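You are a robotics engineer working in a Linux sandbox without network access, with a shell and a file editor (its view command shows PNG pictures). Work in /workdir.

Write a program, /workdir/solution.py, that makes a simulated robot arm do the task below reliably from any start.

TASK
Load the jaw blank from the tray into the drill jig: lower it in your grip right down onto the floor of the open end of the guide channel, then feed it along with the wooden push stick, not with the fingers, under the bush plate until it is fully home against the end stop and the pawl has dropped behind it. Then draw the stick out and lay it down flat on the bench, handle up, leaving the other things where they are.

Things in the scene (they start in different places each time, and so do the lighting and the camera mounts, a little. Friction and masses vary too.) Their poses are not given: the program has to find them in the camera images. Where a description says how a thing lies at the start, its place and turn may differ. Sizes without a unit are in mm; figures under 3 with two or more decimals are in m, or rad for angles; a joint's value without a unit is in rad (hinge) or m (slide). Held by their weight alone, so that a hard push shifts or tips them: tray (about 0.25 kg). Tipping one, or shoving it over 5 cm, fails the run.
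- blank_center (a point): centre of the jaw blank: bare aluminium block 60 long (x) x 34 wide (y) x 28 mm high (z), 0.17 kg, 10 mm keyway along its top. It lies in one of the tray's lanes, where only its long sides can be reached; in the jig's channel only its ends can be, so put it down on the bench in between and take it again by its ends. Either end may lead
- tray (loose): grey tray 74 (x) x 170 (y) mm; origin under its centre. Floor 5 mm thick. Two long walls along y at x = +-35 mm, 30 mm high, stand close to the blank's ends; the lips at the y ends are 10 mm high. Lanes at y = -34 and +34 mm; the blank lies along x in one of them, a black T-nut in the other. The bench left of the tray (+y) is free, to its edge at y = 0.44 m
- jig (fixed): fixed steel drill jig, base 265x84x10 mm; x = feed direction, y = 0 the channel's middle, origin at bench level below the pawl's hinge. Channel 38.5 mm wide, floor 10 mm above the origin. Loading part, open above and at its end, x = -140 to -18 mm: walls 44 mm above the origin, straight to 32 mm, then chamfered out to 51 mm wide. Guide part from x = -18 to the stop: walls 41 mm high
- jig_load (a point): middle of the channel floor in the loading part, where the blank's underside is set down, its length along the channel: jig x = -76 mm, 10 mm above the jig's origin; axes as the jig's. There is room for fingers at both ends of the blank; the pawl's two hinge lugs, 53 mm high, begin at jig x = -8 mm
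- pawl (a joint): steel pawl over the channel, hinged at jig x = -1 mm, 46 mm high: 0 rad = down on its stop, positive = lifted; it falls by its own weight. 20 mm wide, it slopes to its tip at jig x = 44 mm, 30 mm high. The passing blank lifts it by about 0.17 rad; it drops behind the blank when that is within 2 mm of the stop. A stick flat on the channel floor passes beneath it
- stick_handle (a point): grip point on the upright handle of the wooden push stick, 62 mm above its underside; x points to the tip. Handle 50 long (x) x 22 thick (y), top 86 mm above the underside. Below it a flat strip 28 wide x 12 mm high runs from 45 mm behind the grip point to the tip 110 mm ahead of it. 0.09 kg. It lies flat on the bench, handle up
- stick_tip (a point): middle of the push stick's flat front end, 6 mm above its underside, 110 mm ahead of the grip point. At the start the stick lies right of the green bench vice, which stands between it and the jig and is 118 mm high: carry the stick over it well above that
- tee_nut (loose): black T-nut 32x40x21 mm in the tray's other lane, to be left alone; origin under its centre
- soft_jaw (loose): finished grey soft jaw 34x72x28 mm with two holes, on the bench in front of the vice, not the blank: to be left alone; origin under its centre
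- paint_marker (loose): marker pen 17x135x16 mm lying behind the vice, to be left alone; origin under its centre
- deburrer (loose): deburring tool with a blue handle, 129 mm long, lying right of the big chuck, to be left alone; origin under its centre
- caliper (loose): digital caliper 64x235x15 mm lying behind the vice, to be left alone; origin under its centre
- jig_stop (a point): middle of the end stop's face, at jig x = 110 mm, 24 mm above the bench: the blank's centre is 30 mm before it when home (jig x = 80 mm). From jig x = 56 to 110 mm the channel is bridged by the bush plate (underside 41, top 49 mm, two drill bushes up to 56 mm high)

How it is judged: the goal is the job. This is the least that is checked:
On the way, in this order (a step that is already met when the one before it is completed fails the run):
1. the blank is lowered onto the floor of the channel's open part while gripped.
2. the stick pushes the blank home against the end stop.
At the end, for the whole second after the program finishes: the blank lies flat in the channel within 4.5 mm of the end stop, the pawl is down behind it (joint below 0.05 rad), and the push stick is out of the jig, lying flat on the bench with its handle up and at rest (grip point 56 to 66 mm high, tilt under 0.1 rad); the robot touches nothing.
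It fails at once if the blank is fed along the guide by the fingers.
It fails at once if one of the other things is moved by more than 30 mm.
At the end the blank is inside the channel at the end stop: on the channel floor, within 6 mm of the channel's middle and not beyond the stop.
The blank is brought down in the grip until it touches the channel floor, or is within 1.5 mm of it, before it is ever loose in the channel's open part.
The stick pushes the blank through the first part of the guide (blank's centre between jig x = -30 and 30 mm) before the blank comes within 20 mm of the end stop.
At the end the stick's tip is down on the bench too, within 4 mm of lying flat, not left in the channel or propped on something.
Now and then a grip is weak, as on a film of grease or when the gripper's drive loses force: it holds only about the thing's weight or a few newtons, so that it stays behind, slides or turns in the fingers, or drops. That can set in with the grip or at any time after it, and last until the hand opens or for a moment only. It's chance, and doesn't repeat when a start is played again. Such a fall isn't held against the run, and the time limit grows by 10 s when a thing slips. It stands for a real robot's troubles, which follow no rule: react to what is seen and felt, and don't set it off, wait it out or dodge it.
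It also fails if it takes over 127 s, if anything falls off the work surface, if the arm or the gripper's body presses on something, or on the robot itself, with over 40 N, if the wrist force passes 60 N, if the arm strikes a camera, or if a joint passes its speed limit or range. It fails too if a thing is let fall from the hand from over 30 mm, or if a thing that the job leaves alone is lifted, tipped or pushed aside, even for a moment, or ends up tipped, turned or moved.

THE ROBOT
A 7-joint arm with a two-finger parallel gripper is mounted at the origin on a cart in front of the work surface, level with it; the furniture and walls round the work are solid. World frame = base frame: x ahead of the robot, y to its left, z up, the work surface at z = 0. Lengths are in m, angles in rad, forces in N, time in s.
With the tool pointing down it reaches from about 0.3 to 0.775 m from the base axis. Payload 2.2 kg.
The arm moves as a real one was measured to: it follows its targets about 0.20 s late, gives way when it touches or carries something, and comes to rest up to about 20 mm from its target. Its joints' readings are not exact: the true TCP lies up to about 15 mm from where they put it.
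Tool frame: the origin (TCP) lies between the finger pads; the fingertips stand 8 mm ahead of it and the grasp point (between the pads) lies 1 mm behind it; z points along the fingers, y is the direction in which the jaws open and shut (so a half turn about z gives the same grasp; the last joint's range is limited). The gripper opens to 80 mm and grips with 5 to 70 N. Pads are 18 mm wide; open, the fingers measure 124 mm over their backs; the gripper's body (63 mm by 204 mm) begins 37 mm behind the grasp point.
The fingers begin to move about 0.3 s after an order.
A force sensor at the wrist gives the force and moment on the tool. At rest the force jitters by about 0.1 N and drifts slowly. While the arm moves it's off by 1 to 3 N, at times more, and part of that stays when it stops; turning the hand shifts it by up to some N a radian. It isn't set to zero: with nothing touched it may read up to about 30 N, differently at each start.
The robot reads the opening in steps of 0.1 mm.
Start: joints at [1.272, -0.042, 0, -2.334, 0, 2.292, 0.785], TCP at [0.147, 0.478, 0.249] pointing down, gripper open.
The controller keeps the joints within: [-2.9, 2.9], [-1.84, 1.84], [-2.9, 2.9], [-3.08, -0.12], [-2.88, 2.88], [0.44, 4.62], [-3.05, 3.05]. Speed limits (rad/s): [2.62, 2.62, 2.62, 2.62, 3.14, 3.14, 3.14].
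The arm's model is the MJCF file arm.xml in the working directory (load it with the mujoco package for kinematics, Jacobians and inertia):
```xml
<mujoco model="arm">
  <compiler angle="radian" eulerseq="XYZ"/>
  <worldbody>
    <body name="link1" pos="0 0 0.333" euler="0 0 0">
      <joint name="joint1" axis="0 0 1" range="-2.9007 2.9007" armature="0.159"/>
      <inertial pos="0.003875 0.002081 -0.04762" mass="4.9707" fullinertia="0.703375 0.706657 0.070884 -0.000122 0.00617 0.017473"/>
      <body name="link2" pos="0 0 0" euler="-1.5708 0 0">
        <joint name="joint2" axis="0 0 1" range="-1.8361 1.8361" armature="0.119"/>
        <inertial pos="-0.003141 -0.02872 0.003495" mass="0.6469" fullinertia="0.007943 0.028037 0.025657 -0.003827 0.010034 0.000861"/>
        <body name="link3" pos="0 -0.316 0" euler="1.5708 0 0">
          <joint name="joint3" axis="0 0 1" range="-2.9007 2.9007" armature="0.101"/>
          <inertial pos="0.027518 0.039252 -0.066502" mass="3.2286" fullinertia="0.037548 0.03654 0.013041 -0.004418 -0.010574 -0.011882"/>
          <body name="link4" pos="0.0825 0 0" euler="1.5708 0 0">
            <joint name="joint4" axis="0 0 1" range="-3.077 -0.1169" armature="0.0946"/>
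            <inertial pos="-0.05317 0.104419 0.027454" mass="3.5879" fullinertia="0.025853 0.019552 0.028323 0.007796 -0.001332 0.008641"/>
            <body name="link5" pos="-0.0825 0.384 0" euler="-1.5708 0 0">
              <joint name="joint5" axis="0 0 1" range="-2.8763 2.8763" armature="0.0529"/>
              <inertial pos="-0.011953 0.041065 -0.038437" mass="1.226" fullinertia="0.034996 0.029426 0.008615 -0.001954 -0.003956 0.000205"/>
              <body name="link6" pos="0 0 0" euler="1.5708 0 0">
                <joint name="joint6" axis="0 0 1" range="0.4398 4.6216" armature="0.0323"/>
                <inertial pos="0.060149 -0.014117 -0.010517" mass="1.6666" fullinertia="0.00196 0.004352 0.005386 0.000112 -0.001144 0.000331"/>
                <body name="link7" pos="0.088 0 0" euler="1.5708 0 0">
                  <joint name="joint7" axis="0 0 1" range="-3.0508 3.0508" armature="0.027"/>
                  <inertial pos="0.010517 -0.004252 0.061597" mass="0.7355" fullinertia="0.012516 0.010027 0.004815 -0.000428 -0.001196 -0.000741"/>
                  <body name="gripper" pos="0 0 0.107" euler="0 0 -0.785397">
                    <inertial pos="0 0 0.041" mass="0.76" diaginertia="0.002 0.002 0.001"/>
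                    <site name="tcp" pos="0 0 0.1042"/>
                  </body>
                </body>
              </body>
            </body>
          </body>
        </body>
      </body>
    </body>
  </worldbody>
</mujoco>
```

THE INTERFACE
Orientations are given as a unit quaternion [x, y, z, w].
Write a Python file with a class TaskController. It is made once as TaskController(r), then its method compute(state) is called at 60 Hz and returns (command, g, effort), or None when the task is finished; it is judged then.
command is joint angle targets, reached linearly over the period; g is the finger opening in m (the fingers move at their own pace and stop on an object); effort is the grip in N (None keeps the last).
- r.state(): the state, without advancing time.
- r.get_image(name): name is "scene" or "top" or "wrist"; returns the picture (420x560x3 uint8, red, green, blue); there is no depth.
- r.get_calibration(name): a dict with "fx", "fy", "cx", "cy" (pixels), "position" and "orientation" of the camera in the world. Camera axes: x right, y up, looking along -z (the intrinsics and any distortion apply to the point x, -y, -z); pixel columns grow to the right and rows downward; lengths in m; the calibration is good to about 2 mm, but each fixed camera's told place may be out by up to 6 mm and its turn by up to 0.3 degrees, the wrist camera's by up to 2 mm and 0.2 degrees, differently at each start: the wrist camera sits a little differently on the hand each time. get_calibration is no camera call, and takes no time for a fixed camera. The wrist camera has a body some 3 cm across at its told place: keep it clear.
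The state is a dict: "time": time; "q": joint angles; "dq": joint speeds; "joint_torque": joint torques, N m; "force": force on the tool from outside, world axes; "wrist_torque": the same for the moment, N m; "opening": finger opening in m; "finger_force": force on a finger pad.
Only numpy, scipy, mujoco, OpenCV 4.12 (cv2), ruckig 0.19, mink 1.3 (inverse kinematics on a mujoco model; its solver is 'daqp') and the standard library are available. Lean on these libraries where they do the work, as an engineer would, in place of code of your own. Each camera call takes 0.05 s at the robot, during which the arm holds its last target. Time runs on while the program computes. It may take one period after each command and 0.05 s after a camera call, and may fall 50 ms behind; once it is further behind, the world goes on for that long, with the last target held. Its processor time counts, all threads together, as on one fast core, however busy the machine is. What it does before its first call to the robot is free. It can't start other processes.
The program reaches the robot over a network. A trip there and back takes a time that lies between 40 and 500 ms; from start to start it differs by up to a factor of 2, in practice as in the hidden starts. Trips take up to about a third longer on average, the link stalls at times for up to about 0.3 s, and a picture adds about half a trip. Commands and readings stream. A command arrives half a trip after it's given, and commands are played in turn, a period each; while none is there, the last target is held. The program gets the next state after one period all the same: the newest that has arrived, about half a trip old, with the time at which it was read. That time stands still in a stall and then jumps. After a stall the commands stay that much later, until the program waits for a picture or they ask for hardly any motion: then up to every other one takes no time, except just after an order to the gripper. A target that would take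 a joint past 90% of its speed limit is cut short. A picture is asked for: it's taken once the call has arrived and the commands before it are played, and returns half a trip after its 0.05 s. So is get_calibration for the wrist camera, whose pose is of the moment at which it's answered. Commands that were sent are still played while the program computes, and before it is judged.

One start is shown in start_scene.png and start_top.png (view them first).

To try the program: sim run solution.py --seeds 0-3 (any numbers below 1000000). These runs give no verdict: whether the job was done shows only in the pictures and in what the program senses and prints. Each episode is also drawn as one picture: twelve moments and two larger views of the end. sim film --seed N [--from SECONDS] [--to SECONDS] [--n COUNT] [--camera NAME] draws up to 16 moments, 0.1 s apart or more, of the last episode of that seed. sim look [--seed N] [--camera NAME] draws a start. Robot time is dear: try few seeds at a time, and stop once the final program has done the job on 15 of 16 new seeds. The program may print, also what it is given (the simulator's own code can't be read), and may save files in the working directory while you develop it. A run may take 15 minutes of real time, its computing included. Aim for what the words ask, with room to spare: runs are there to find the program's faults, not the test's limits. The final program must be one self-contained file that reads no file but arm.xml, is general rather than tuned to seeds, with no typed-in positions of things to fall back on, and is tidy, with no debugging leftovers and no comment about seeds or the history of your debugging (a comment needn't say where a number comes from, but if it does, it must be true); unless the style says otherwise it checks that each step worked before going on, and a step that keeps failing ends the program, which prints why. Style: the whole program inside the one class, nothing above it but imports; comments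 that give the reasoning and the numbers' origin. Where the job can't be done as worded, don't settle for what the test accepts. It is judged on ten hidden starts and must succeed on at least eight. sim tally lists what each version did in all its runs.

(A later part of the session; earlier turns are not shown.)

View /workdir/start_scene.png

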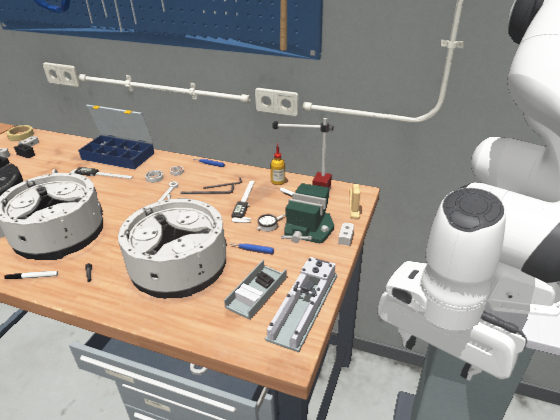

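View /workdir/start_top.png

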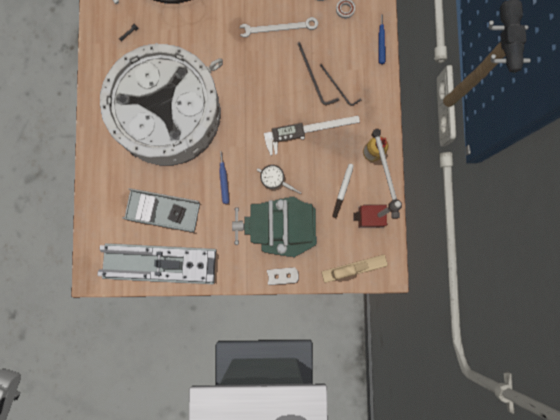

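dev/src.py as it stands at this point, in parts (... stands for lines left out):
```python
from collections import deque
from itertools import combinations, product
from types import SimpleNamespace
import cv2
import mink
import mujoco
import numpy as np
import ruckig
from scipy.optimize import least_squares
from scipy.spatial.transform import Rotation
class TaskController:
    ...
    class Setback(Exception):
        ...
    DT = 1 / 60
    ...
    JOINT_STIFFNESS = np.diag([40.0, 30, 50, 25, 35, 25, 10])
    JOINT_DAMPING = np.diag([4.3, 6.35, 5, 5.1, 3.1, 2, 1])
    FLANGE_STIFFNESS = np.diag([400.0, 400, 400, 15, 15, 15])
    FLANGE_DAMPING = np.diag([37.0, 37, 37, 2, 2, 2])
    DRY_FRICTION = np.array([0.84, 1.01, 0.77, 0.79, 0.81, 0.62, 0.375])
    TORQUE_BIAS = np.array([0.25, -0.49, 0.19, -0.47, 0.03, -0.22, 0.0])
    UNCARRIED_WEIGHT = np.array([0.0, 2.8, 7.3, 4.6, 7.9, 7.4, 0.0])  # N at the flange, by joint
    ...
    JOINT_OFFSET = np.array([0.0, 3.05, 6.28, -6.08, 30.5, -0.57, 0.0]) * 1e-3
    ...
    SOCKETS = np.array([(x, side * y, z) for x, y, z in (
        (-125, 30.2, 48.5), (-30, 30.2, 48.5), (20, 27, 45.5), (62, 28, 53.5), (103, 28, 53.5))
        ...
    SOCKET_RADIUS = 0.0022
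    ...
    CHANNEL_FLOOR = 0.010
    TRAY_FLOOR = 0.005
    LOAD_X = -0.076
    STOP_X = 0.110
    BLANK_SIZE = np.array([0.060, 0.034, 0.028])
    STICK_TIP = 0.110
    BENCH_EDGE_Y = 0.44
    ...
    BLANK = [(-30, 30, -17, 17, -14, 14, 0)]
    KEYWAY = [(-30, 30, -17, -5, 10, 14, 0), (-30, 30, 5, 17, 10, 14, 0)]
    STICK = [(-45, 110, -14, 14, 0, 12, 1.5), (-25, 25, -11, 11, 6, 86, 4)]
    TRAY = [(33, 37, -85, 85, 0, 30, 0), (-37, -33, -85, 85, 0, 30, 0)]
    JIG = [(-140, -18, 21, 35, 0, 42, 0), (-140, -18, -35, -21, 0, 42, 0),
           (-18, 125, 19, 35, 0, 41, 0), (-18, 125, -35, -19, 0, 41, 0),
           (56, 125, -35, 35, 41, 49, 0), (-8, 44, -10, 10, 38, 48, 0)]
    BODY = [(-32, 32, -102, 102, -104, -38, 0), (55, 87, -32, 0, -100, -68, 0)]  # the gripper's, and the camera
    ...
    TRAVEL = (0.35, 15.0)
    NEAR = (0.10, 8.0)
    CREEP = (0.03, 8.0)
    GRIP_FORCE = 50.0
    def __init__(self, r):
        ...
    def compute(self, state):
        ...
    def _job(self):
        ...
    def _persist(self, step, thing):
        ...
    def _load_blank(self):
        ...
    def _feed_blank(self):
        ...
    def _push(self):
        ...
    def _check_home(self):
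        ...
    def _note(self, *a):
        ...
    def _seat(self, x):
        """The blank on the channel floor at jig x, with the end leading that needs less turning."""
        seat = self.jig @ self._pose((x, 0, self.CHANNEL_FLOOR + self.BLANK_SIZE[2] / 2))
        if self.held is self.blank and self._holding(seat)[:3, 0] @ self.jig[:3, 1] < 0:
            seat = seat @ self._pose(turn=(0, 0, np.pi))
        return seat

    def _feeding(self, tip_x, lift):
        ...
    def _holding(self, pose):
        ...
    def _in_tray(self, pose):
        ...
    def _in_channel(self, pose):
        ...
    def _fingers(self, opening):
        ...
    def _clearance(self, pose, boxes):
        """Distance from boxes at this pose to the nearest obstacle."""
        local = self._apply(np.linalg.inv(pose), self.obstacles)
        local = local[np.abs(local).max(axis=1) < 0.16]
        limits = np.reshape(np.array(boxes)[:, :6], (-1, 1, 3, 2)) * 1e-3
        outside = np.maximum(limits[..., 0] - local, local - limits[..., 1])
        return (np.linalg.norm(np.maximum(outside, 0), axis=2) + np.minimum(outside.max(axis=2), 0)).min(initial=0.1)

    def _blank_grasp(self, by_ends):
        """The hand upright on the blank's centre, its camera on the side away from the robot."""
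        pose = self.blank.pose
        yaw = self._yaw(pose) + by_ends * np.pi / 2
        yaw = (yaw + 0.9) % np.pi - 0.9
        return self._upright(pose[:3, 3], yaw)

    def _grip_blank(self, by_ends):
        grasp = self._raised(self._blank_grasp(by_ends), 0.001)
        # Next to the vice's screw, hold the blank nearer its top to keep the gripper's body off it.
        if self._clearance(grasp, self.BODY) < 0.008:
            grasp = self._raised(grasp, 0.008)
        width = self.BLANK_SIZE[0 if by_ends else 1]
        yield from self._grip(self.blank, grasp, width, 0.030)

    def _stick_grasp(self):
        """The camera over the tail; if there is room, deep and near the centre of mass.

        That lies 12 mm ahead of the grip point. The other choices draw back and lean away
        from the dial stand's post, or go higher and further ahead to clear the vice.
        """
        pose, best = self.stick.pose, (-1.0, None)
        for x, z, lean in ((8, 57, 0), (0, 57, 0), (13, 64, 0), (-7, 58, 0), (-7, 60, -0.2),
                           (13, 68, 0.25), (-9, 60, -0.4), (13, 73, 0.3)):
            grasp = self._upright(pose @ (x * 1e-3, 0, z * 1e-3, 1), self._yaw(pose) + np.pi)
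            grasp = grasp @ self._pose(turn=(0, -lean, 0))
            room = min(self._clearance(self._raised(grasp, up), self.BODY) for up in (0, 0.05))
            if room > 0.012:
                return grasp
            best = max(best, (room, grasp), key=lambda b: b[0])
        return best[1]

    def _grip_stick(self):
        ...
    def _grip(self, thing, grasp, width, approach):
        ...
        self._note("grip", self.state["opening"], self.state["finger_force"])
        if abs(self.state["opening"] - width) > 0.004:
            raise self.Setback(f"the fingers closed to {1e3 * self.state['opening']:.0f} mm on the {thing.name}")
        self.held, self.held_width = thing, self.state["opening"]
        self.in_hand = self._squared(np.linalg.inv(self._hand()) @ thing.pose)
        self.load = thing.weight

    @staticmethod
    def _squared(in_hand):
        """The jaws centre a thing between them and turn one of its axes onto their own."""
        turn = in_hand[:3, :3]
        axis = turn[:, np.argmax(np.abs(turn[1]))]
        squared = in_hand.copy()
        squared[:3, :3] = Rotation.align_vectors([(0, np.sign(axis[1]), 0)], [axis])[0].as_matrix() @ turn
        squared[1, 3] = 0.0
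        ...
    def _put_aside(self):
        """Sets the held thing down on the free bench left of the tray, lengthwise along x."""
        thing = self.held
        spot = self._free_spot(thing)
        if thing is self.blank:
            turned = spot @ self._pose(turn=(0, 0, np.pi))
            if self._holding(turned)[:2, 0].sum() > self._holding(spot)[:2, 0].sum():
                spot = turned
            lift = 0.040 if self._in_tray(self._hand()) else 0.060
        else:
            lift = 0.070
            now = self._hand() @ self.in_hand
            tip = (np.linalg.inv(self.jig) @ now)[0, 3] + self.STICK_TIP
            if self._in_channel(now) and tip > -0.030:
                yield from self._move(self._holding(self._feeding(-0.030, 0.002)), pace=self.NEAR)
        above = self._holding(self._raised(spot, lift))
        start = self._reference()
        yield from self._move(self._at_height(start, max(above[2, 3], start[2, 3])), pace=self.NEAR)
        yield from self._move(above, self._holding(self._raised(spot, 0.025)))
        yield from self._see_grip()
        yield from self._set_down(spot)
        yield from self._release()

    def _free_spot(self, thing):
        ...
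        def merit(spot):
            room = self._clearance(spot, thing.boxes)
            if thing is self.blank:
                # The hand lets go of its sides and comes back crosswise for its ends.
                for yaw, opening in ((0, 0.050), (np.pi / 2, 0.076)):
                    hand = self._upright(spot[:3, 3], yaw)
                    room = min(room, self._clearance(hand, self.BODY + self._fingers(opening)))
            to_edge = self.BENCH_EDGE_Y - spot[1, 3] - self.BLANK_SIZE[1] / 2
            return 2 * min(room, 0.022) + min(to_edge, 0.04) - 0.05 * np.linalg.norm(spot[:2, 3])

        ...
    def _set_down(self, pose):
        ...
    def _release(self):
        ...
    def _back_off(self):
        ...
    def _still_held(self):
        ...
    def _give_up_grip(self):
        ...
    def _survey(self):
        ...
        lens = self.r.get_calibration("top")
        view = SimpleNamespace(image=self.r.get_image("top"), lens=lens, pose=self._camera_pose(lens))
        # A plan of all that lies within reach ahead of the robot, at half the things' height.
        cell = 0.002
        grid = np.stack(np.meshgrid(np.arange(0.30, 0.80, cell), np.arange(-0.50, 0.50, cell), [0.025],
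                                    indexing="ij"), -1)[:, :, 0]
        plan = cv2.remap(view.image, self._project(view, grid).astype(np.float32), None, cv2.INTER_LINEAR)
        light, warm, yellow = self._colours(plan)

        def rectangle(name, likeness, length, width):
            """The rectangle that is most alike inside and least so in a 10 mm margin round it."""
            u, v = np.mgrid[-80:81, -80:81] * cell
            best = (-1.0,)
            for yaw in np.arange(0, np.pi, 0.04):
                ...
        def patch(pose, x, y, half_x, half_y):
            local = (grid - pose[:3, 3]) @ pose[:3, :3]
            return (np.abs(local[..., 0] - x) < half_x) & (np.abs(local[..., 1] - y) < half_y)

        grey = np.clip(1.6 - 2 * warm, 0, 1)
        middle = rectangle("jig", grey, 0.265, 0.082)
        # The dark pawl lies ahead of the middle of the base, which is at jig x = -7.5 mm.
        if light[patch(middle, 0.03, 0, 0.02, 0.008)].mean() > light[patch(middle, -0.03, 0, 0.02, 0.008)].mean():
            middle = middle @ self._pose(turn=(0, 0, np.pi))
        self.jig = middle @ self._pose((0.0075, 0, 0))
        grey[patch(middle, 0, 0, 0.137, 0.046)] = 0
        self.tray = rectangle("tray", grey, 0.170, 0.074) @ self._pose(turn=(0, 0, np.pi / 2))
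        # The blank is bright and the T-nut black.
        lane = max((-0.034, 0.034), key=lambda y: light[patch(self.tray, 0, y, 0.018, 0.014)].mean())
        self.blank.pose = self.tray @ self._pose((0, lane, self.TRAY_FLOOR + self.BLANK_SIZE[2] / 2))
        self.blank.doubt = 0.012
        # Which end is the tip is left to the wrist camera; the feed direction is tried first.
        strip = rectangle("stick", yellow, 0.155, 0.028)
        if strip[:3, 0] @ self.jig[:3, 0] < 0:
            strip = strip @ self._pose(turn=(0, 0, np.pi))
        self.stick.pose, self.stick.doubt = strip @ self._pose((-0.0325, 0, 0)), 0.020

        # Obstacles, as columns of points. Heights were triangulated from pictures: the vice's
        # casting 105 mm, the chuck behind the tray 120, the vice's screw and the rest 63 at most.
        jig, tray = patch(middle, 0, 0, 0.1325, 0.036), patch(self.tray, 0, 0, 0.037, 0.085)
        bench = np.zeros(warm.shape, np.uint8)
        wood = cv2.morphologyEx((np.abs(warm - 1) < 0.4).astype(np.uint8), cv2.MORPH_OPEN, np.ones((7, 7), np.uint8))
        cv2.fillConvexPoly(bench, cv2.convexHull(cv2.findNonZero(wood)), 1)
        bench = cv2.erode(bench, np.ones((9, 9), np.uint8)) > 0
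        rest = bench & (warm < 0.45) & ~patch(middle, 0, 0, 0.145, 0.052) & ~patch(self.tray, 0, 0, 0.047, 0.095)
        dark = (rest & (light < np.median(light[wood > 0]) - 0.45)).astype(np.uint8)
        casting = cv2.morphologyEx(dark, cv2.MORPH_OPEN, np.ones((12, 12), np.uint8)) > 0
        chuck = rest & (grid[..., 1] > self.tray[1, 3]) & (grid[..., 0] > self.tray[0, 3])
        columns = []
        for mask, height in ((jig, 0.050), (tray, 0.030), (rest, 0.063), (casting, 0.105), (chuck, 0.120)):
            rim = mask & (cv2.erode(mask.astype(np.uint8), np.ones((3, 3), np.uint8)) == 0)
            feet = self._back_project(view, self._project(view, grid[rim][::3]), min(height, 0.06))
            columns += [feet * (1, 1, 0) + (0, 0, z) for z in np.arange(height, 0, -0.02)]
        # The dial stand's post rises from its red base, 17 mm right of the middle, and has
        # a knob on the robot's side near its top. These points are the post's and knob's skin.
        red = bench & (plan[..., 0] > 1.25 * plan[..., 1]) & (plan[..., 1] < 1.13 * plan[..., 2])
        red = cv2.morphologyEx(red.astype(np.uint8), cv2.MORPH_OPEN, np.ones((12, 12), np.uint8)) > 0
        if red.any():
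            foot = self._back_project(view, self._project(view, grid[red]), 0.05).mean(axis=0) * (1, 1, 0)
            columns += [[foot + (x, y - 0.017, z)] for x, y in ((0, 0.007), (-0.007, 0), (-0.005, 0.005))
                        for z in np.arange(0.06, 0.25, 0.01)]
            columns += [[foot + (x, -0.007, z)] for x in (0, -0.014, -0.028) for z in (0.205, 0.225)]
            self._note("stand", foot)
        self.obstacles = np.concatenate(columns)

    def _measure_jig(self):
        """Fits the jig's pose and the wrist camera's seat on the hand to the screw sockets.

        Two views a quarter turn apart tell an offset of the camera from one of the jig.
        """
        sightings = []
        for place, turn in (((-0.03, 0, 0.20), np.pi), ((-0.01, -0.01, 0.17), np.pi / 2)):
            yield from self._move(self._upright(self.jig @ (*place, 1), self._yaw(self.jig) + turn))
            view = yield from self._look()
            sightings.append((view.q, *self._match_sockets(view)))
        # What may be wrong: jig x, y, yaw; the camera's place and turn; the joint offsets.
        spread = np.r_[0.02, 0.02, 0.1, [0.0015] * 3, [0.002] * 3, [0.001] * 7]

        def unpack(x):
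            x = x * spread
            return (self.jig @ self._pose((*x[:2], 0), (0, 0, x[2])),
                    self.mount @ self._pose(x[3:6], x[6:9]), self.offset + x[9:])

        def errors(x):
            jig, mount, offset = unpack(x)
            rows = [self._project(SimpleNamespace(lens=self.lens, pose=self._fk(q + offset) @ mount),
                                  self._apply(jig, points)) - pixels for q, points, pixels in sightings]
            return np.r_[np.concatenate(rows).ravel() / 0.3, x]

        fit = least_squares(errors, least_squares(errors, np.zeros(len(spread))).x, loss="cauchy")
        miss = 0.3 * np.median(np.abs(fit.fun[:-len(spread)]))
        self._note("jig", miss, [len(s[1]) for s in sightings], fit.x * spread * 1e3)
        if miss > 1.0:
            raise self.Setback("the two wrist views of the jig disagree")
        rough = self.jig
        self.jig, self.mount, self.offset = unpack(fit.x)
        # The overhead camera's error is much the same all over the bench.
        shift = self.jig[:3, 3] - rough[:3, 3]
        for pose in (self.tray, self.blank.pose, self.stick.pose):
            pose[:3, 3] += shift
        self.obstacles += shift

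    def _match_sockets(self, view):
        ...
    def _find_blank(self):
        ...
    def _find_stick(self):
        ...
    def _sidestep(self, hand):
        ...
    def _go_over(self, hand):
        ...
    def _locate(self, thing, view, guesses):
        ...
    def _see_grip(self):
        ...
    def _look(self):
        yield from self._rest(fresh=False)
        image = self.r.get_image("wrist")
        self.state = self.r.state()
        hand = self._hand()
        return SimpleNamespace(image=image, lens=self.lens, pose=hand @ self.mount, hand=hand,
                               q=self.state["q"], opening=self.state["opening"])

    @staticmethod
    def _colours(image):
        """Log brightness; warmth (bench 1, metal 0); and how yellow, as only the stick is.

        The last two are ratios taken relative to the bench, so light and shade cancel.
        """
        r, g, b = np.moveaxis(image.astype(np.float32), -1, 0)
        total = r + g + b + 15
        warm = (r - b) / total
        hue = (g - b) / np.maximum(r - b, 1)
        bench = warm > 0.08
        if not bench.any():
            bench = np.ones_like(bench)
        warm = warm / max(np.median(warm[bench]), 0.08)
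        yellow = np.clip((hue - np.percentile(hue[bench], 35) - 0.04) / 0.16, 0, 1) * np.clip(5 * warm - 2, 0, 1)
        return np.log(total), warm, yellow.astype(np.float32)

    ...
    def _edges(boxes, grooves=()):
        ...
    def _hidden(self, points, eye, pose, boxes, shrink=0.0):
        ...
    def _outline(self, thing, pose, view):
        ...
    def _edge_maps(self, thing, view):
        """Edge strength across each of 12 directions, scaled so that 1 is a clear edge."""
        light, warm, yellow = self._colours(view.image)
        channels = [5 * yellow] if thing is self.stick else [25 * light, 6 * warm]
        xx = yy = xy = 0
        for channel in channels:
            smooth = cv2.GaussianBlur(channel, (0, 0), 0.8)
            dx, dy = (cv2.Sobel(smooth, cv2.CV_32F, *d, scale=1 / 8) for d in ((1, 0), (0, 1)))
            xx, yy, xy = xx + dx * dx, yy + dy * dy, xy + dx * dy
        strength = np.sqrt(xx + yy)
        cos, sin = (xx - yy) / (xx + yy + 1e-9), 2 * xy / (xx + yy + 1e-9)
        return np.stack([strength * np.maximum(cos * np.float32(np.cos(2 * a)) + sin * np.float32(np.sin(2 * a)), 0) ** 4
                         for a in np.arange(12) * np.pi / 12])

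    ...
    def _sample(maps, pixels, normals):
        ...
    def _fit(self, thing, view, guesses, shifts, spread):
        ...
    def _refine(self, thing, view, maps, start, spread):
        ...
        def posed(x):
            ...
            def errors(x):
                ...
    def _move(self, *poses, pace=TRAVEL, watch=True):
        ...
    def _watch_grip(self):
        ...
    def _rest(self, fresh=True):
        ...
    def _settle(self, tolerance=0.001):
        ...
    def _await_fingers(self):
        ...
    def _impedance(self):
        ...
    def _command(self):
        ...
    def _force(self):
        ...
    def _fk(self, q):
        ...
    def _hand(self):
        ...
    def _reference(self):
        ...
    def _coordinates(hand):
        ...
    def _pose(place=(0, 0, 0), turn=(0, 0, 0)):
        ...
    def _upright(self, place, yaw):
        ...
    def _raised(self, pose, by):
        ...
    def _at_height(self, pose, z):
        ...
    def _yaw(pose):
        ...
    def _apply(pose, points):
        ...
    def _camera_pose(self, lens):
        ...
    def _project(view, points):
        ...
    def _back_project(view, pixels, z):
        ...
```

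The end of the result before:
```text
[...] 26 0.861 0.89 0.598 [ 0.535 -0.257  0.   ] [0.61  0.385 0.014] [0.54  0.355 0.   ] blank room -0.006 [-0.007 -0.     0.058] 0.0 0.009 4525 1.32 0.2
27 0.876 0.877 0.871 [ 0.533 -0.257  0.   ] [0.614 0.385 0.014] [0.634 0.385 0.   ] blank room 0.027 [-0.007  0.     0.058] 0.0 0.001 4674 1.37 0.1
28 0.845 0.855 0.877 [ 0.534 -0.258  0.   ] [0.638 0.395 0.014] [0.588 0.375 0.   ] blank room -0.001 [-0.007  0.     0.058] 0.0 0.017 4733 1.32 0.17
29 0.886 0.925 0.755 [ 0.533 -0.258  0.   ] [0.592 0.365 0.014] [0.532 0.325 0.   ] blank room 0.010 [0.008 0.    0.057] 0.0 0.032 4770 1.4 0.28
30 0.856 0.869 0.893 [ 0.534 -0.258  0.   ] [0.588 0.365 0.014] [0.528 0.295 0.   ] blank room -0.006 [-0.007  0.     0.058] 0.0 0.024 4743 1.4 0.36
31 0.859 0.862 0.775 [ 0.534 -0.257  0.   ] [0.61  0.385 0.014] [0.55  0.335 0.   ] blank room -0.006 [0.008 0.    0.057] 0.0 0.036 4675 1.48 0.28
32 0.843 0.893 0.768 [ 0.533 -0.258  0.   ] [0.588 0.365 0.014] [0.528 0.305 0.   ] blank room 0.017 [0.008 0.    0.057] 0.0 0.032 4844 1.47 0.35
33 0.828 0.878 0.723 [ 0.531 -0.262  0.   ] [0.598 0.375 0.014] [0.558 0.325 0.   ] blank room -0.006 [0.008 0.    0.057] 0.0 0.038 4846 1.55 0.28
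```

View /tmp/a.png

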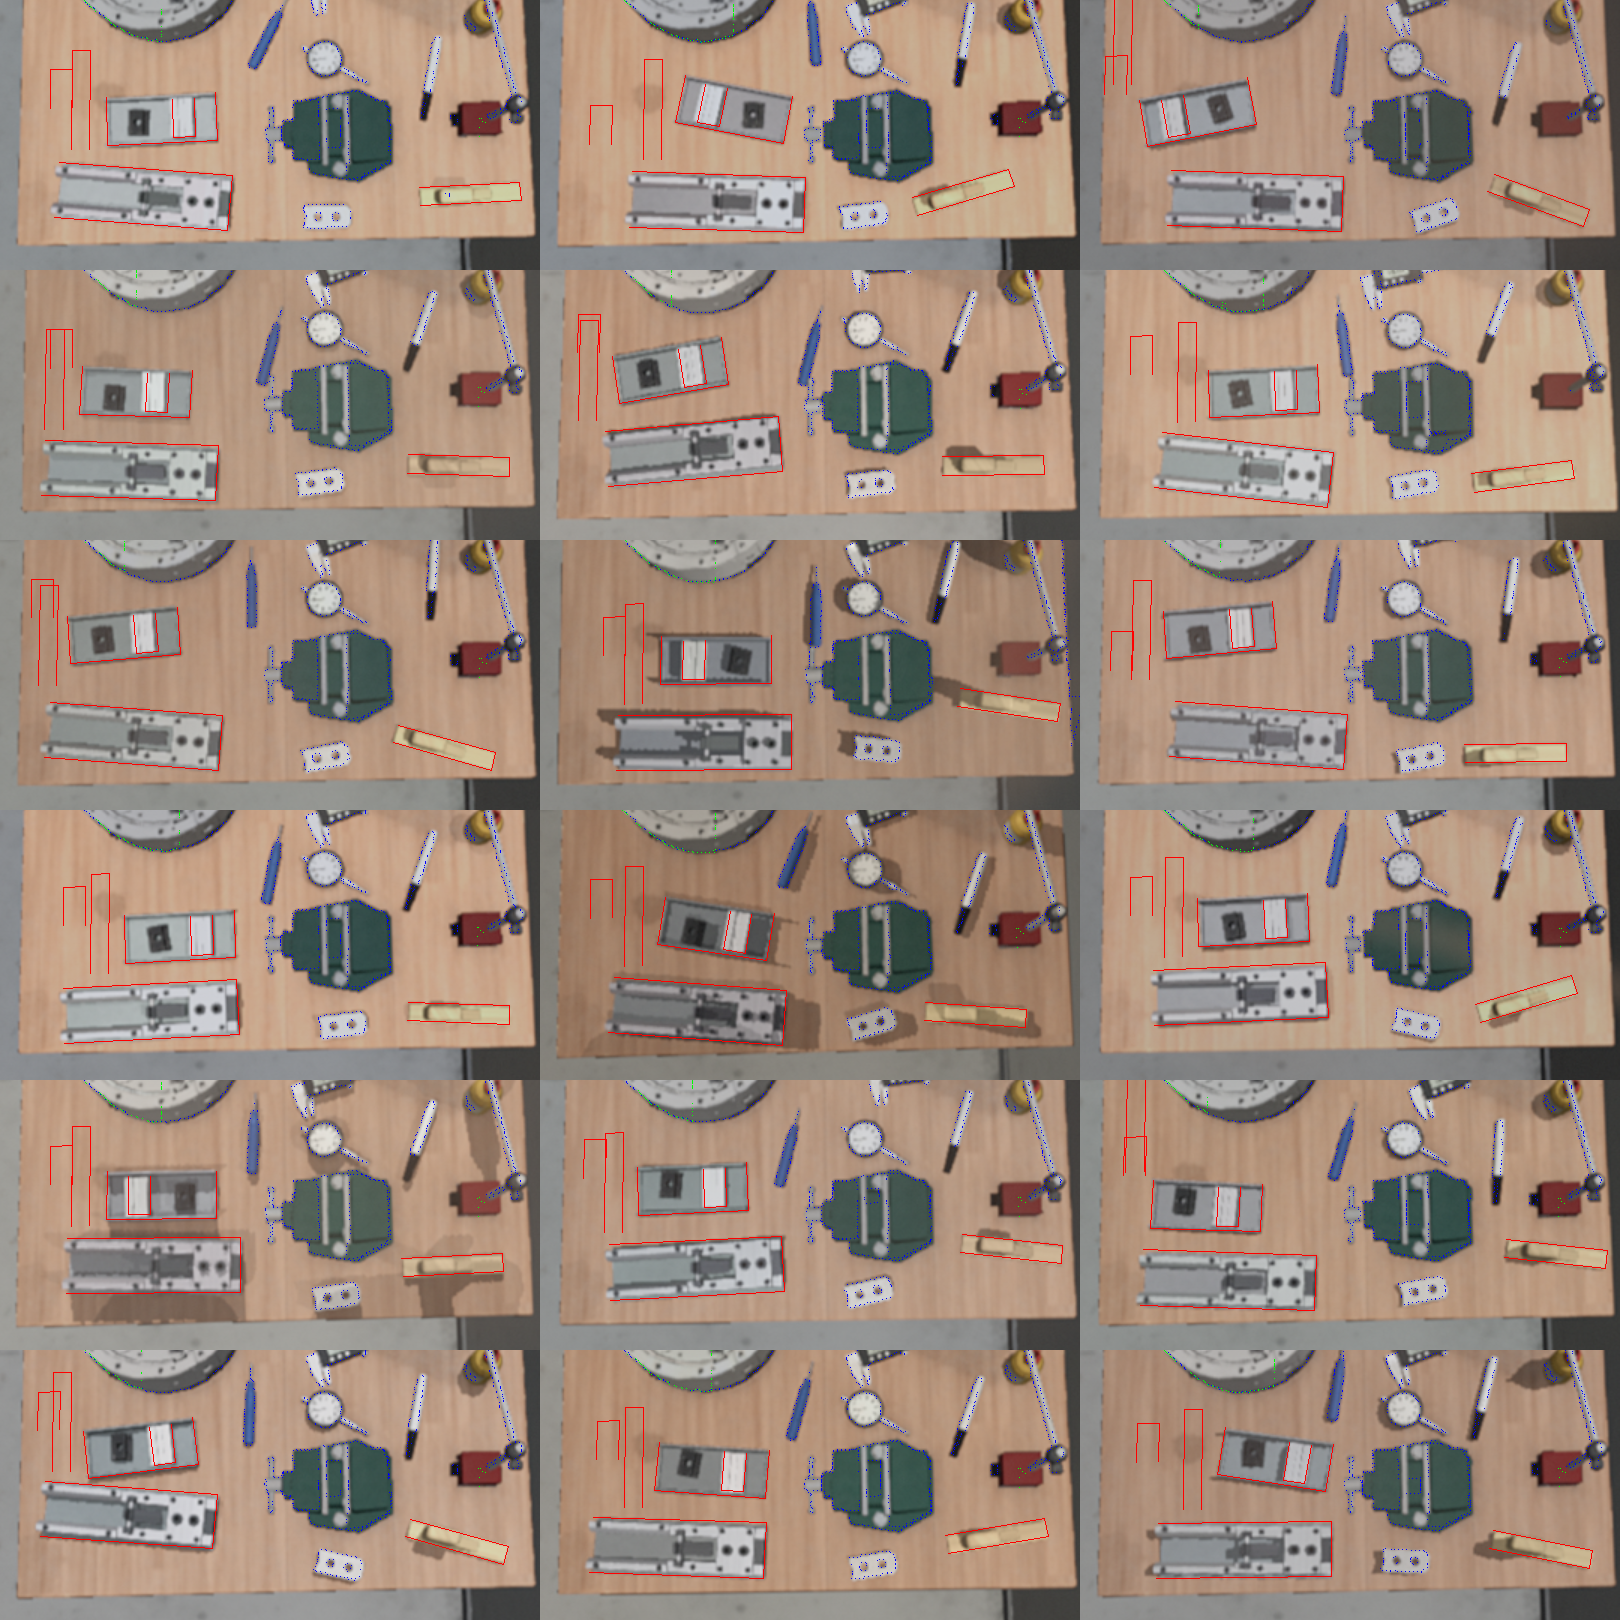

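```bash
cd /workdir; cat > dev/ed.py <<'E'
class Ed:
    def __init__(s,p='/workdir/dev/src.py'): s.p=p; s.s=open(p).read()
    def __call__(s,a,b,end=None):
        assert s.s.count(a)==1,(s.s.count(a),a)
        i=s.s.index(a); j=i+len(a) if end is None else s.s.index(end,i)
        s.s=s.s[:i]+b+s.s[j:]
    def save(s): open(s.p,'w').write(s.s)
E
cd dev; python - <<'E'
from ed import Ed
rep=Ed()
rep("turn=(0, -lean, 0)","turn=(0, lean, 0)")
rep("    def _blank_grasp",'''    def _blank_grasp(self, by_ends):
        """The hand upright on the blank's centre, its camera on the side away from the big chuck."""
        pose = self.blank.pose
        yaw = self._yaw(pose) + by_ends * np.pi / 2
        return self._upright(pose[:3, 3], (yaw - 0.8) % np.pi + 0.8)

''',"    def _grip_blank")
rep("            if self._holding(turned)[:2, 0].sum() > self._holding(spot)[:2, 0].sum():","            if self._holding(turned)[:2, 0] @ (-1, 1) > 0:")
rep("((0, 0.050), (np.pi / 2, 0.076))","((np.pi, 0.050), (np.pi / 2, 0.076))")
rep("(((-0.03, 0, 0.20), np.pi), ((-0.01, -0.01, 0.17), np.pi / 2))","(((-0.03, 0, 0.20), np.pi), ((-0.01, 0.02, 0.17), -np.pi / 2))")
rep("if self.held is self.blank and self._holding(seat)[:3, 0] @ self.jig[:3, 1] < 0:","if self.held is self.blank and self._holding(seat)[:3, 0] @ self.jig[:3, 1] > 0:")
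rep("with the end leading that needs less turning.","if held, so that the camera is on the robot's side.")
rep("        light, warm, yellow = self._colours(plan)","        light, warm, yellow, red = self._colours(plan)")
rep("        light, warm, yellow = self._colours(view.image)","        light, warm, yellow, _ = self._colours(view.image)")
rep('''        """Log brightness; warmth (bench 1''','''        """Log brightness; warmth (bench 1, metal 0); how yellow (the stick); how red (the dial stand).

        The last three are ratios taken relative to the bench, so light and shade cancel.
        """
''',"        r, g, b = np.moveaxis")
rep("        yellow = np.clip((hue",'''        hue = (hue - np.percentile(hue[bench], 35)) * np.clip(5 * warm - 2, 0, 1)
        return np.log(total), warm, np.clip((hue - 0.04) / 0.16, 0, 1), np.clip(-hue / 0.16, 0, 1)

''',"    @staticmethod\n    def _edges")
rep("        red = bench & (plan",'''        base = rectangle("dial stand", red * bench, 0.066, 0.052)
        foot = self._back_project(view, self._project(view, base[None, :3, 3] + (0, 0, 0.025)), 0.05)[0] * (1, 1, 0)
        columns += [[foot + (x, y - 0.017, z)] for x, y in ((0, 0.007), (-0.007, 0), (-0.005, 0.005))
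                    for z in np.arange(0.06, 0.25, 0.01)]
        columns += [[foot + (x, -0.007, z)] for x in (0, -0.014, -0.028) for z in (0.205, 0.225)]
        self._note("stand", foot)
''',"        self.obstacles = np.concatenate")
rep("        dark = (rest &","        rest &= ~patch(strip, 0, 0, 0.085, 0.025)\n        dark = (rest &")
rep("        chuck = rest &","        screw = rest & (cv2.dilate(casting.astype(np.uint8), np.ones((41, 41), np.uint8)) > 0)\n        chuck = rest &")
rep("((jig, 0.050), (tray, 0.030), (rest, 0.063), (casting, 0.105), (chuck, 0.120))","((jig, 0.050), (tray | rest, 0.030), (screw, 0.063), (casting, 0.105), (chuck, 0.120))")
rep("the vice's screw and the rest 63 at most.","the vice's screw 63, small things 30.")
rep.save()
E
cd ..; python dev/t_top.py
cat > dev/run.py <<'E'
import sys; sys.path.insert(0,'/workdir/dev')
import numpy as np, pickle, time, src
np.set_printoptions(precision=3,suppress=True,linewidth=170)
class TaskController(src.TaskController):
    def __init__(s,r):
        s.log=[]; s.fits=[]; s.views=[]; s.notes=[]
        super().__init__(r)
    def _note(s,*a):
        a=[round(float(x),4) if isinstance(x,(float,np.floating)) else x for x in a]
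        s.notes.append((s.state['time'],a))
        if a[0] not in ('stand','tray','stick','dial stand'): print('%.1f'%s.state['time'],*a)
    def _fit(s,thing,view,guesses,shifts,spread,*a,**k):
        t=time.process_time(); out=super()._fit(thing,view,guesses,shifts,spread,*a,**k)
        s.fits.append(dict(name=thing.name,view=view,guesses=guesses,shifts=shifts,spread=spread,out=out,jig=s.jig,tray=s.tray,t=s.state['time'],cpu=time.process_time()-t,held=s.held is not None))
        return out
    def _look(s):
        v=yield from super()._look(); s.views.append(v); return v
    def compute(s,st):
        try: o=super().compute(st)
        except Exception:
            import traceback; traceback.print_exc(file=sys.stdout); o=None
        if o is None:
            fn='/workdir/data/r_%d.pkl'%(abs(s.jig[0,3])*1e5 if s.jig is not None else 0); print('saved',fn)
            pickle.dump(dict(log=s.log,fits=s.fits,views=s.views,notes=s.notes,jig=s.jig,tray=s.tray,offset=s.offset,mount=s.mount,obstacles=s.obstacles),open(fn,'wb'))
        else: s.log.append((st,o[0],o[1],s.q_ref.copy(),s.held.name if s.held else ''))
        return o
E
sim run dev/run.py --seeds 1
```

```text
1 0.914 0.904 0.912 0.83 [ 0.536 -0.265  0.   ] [0.588 0.365 0.014] [0.528 0.315 0.   ] blank room 0.002 [0.008 0.    0.057] 0.0 0.037 4235 1.73 0.27
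2 0.88 0.904 0.892 0.795 [ 0.534 -0.265  0.   ] [0.628 0.385 0.014] [0.538 0.385 0.   ] blank room 0.027 [-0.     0.     0.057] 0.0 0.034 4087 1.77 0.12
3 0.869 0.92 0.875 0.784 [ 0.534 -0.265  0.   ] [0.606 0.375 0.014] [0.546 0.305 0.   ] blank room 0.027 [-0.007  0.     0.06 ] 0.2 0.017 4201 1.71 0.33
4 0.856 0.889 0.871 0.792 [ 0.536 -0.267  0.   ] [0.594 0.375 0.014] [0.544 0.345 0.   ] blank room 0.025 [0.008 0.    0.057] 0.0 0.024 4189 1.78 0.21
5 0.886 0.919 0.72 0.793 [ 0.536 -0.267  0.   ] [0.538 0.375 0.014] [0.528 0.295 0.   ] blank room 0.027 [0.013 0.    0.073] -0.3 0.010 4284 1.73 0.33
6 0.896 0.87 0.739 0.758 [ 0.534 -0.265  0.   ] [0.636 0.405 0.014] [0.636 0.405 0.   ] blank room 0.027 [-0.007  0.     0.058] 0.0 0.023 4138 1.75 0.04
10 0.894 0.912 0.786 0.766 [ 0.534 -0.265  0.   ] [0.578 0.375 0.014] [0.568 0.335 0.   ] blank room 0.009 [0.008 0.    0.057] 0.0 0.036 4043 1.77 0.27
11 0.837 0.882 0.889 0.78 [ 0.534 -0.267  0.   ] [0.548 0.385 0.014] [0.548 0.345 0.   ] blank room 0.027 [0.008 0.    0.057] 0.0 0.037 4260 1.92 0.2
12 0.851 0.892 0.888 0.802 [ 0.534 -0.267  0.   ] [0.598 0.375 0.014] [0.538 0.345 0.   ] blank room 0.027 [0.008 0.    0.057] 0.0 0.039 4261 1.89 0.22
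13 0.876 0.92 0.533 0.791 [ 0.534 -0.265  0.   ] [0.62  0.385 0.014] [0.53  0.385 0.   ] blank room 0.027 [0.008 0.    0.057] 0.0 0.032 4044 1.93 0.12
14 0.839 0.853 0.89 0.773 [ 0.532 -0.267  0.   ] [0.634 0.395 0.014] [0.544 0.395 0.   ] blank room 0.027 [ 0.008 -0.     0.057] 0.0 0.042 4232 1.92 0.1
15 0.847 0.893 0.658 0.799 [ 0.532 -0.269  0.   ] [0.6   0.375 0.014] [0.54  0.305 0.   ] blank room -0.006 [ 0.008 -0.     0.057] 0.0 0.014 4524 1.83 0.28
16 0.875 0.878 0.903 0.797 [ 0.534 -0.265  0.   ] [0.556 0.375 0.014] [0.546 0.335 0.   ] blank room 0.021 [ 0.008 -0.     0.057] 0.0 0.028 4284 1.69 0.23
17 0.863 0.891 0.806 0.796 [ 0.534 -0.265  0.   ] [0.564 0.375 0.014] [0.564 0.335 0.   ] blank room 0.015 [-0.007  0.     0.058] 0.0 0.018 4154 1.7 0.23
18 0.863 0.889 0.591 0.784 [ 0.534 -0.269  0.   ] [0.612 0.385 0.014] [0.532 0.385 0.   ] blank room 0.027 [0.008 0.    0.057] 0.0 0.040 4177 1.73 0.11
19 0.846 0.876 0.891 0.79 [ 0.534 -0.267  0.   ] [0.642 0.405 0.014] [0.552 0.395 0.   ] blank room 0.027 [ 0.008 -0.     0.057] 0.0 0.030 3949 1.75 0.07
20 0.856 0.873 0.859 0.8 [ 0.534 -0.265  0.   ] [0.582 0.355 0.014] [0.522 0.325 0.   ] blank room 0.027 [-0.007  0.     0.058] 0.0 0.019 6089 1.89 0.32
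21 0.864 0.888 0.886 0.819 [ 0.534 -0.265  0.   ] [0.56  0.405 0.014] [0.56  0.375 0.   ] blank room 0.027 [ 0.008 -0.     0.057] 0.0 0.013 4013 1.84 0.15
22 0.879 0.911 0.853 0.812 [ 0.534 -0.265  0.   ] [0.582 0.355 0.014] [0.522 0.315 0.   ] blank room -0.003 [0.008 0.    0.057] 0.0 0.037 4349 1.87 0.27
23 0.893 0.9 0.889 0.806 [ 0.534 -0.265  0.   ] [0.594 0.375 0.014] [0.534 0.325 0.   ] blank room 0.007 [0.008 0.    0.057] 0.0 0.019 3959 1.88 0.23
24 0.884 0.912 0.843 0.766 [ 0.534 -0.265  0.   ] [0.598 0.375 0.014] [0.548 0.325 0.   ] blank room 0.009 [0.013 0.    0.064] 0.0 0.012 4307 1.73 0.28
25 0.822 0.856 0.735 0.814 [ 0.536 -0.265  0.   ] [0.6   0.375 0.014] [0.55  0.345 0.   ] blank room 0.027 [ 0.008 -0.     0.057] 0.0 0.036 3959 2.0 0.2
26 0.861 0.89 0.598 0.779 [ 0.534 -0.267  0.   ] [0.61  0.385 0.014] [0.54  0.355 0.   ] blank room 0.027 [-0.007 -0.     0.058] 0.0 0.019 4079 1.95 0.18
27 0.876 0.877 0.871 0.826 [ 0.534 -0.265  0.   ] [0.614 0.395 0.014] [0.524 0.395 0.   ] blank room 0.027 [-0.007  0.     0.058] 0.0 0.010 4272 1.91 0.09
28 0.845 0.855 0.877 0.773 [ 0.534 -0.265  0.   ] [0.638 0.395 0.014] [0.588 0.375 0.   ] blank room 0.027 [-0.007  0.     0.058] 0.0 0.021 4323 1.98 0.16
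29 0.886 0.925 0.755 0.815 [ 0.534 -0.267  0.   ] [0.592 0.365 0.014] [0.532 0.325 0.   ] blank room 0.010 [0.008 0.    0.057] 0.0 0.034 4270 1.87 0.27
30 0.856 0.869 0.893 0.791 [ 0.534 -0.267  0.   ] [0.588 0.365 0.014] [0.528 0.295 0.   ] blank room -0.006 [0.    0.    0.057] 0.0 0.026 4289 1.78 0.33
31 0.859 0.862 0.775 0.813 [ 0.534 -0.265  0.   ] [0.61  0.385 0.014] [0.55  0.335 0.   ] blank room 0.014 [0.008 0.    0.057] 0.0 0.036 4281 1.78 0.24
32 0.843 0.893 0.834 0.818 [ 0.534 -0.265  0.   ] [0.588 0.365 0.014] [0.528 0.305 0.   ] blank room 0.027 [0.008 0.    0.057] 0.0 0.038 4436 1.93 0.31
33 0.828 0.878 0.81 0.781 [ 0.53  -0.269  0.   ] [0.598 0.375 0.014] [0.558 0.325 0.   ] blank room 0.020 [0.008 0.    0.057] 0.0 0.044 4332 1.86 0.26
seed 1: ran (71.75 s, 4.38 s of it while the program computed)
  peaks (forces smoothed over 0.04 s; joint_speed as a share of its limit): {'wrist_N': 6.36, 'joint_speed': 0.51}
  printed:
    0.2 jig 0.9147
    7.2 jig 0.0377 [10, 10] [ 8.107  4.408 -3.515  2.2   -0.168 -0.378 -0.09   0.099 -0.076  0.01   0.04   0.006 -0.029 -0.086 -0.077 -0.002]
    9.4 locate blank 0.8484 [0.56  0.152 0.018] 3.004 [-0.011 -0.003]
    11.1 settle [ 0.427  0.05  -0.281] [-1.402  1.47   1.213  1.629 -0.961  0.028  0.201]
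    12.1 settle [ 0.359 -0.077 -0.283] [-1.619  1.265  1.21   1.307 -1.098  0.163  0.135]
    13.1 grip 0.0337 49.9979
    13.1 spot [0.593 0.355 0.014] 0.0494
    16.1 in hand blank 0.8676 [-0.228  0.068 -0.218] [ 0.    -0.002 -0.001]
    18.2 down 2.1854 0.0003
    22.6 locate blank 0.8658 [0.593 0.353 0.013] 3.14 [0.001 0.005]
    23.9 settle [0.445 1.118 0.014] [-0.117  2.156  1.211  3.867 -0.089 -0.699 -0.393]
    24.9 settle [ 0.439  1.105 -0.294] [-0.128  2.732  1.215  4.09  -0.23  -0.278  0.015]
    25.5 settle [ 0.252 -0.075 -0.381] [ 1.083  1.343 -1.39   1.458  0.224 -0.276  0.015]
    26.4 grip 0.0597 49.9988
    29.5 in hand blank 0.8106 [ 0.198  0.098 -0.875] [-0.001 -0.008  0.   ]
    30.5 settle [ 0.379 -0.726  0.474] [ 1.923 -1.434 -3.133 -0.706 -0.643 -0.346  0.782]
    32.9 down 2.41 -0.0009
    35.9 locate blank 0.8188 [0.432 0.28  0.023] -1.4637 [0.002 0.004]
    39.6 locate stick 0.8572 [ 0.437 -0.232 -0.001] -1.3247 [-0.003  0.013]
    41.4 settle [-1.553 -1.844  0.263] [-0.94  -1.648 -3.43  -1.614 -1.344 -0.155 -1.428]
    42.0 settle [0.158 0.503 0.389] [-2.268 -1.23   3.049 -0.539 -0.27  -0.526  1.18 ]
    43.2 settle [ 0.502  0.793 -0.305] [-2.156  0.948  3.551  0.402  0.287  0.485  0.399]
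    44.2 grip 0.0217 49.8667
    48.7 in hand stick 0.8341 [-0.855 -0.221  1.081] [-0.011  0.02  -0.001]
    55.9 in hand stick 0.6643 [ 0.233 -0.099 -0.318] [-0.002  0.007  0.001]
    55.9 push 6.0455 0.0505
    55.9 spot [0.533 0.315 0.   ] 0.053
    61.1 in hand stick 0.8358 [ 0.174 -0.102 -0.372] [-0.003 -0.01  -0.   ]
    63.1 down 1.7231 -0.0
    66.5 locate stick 0.8771 [ 0.536  0.312 -0.   ] -0.0004 [-0.001  0.011]
    Done: the blank is home and the stick lies on the bench.
    saved /workdir/data/r_44008.pkl
seed 1 drawn, picture: /workdir/pics/film_5_1.png
1 run
```

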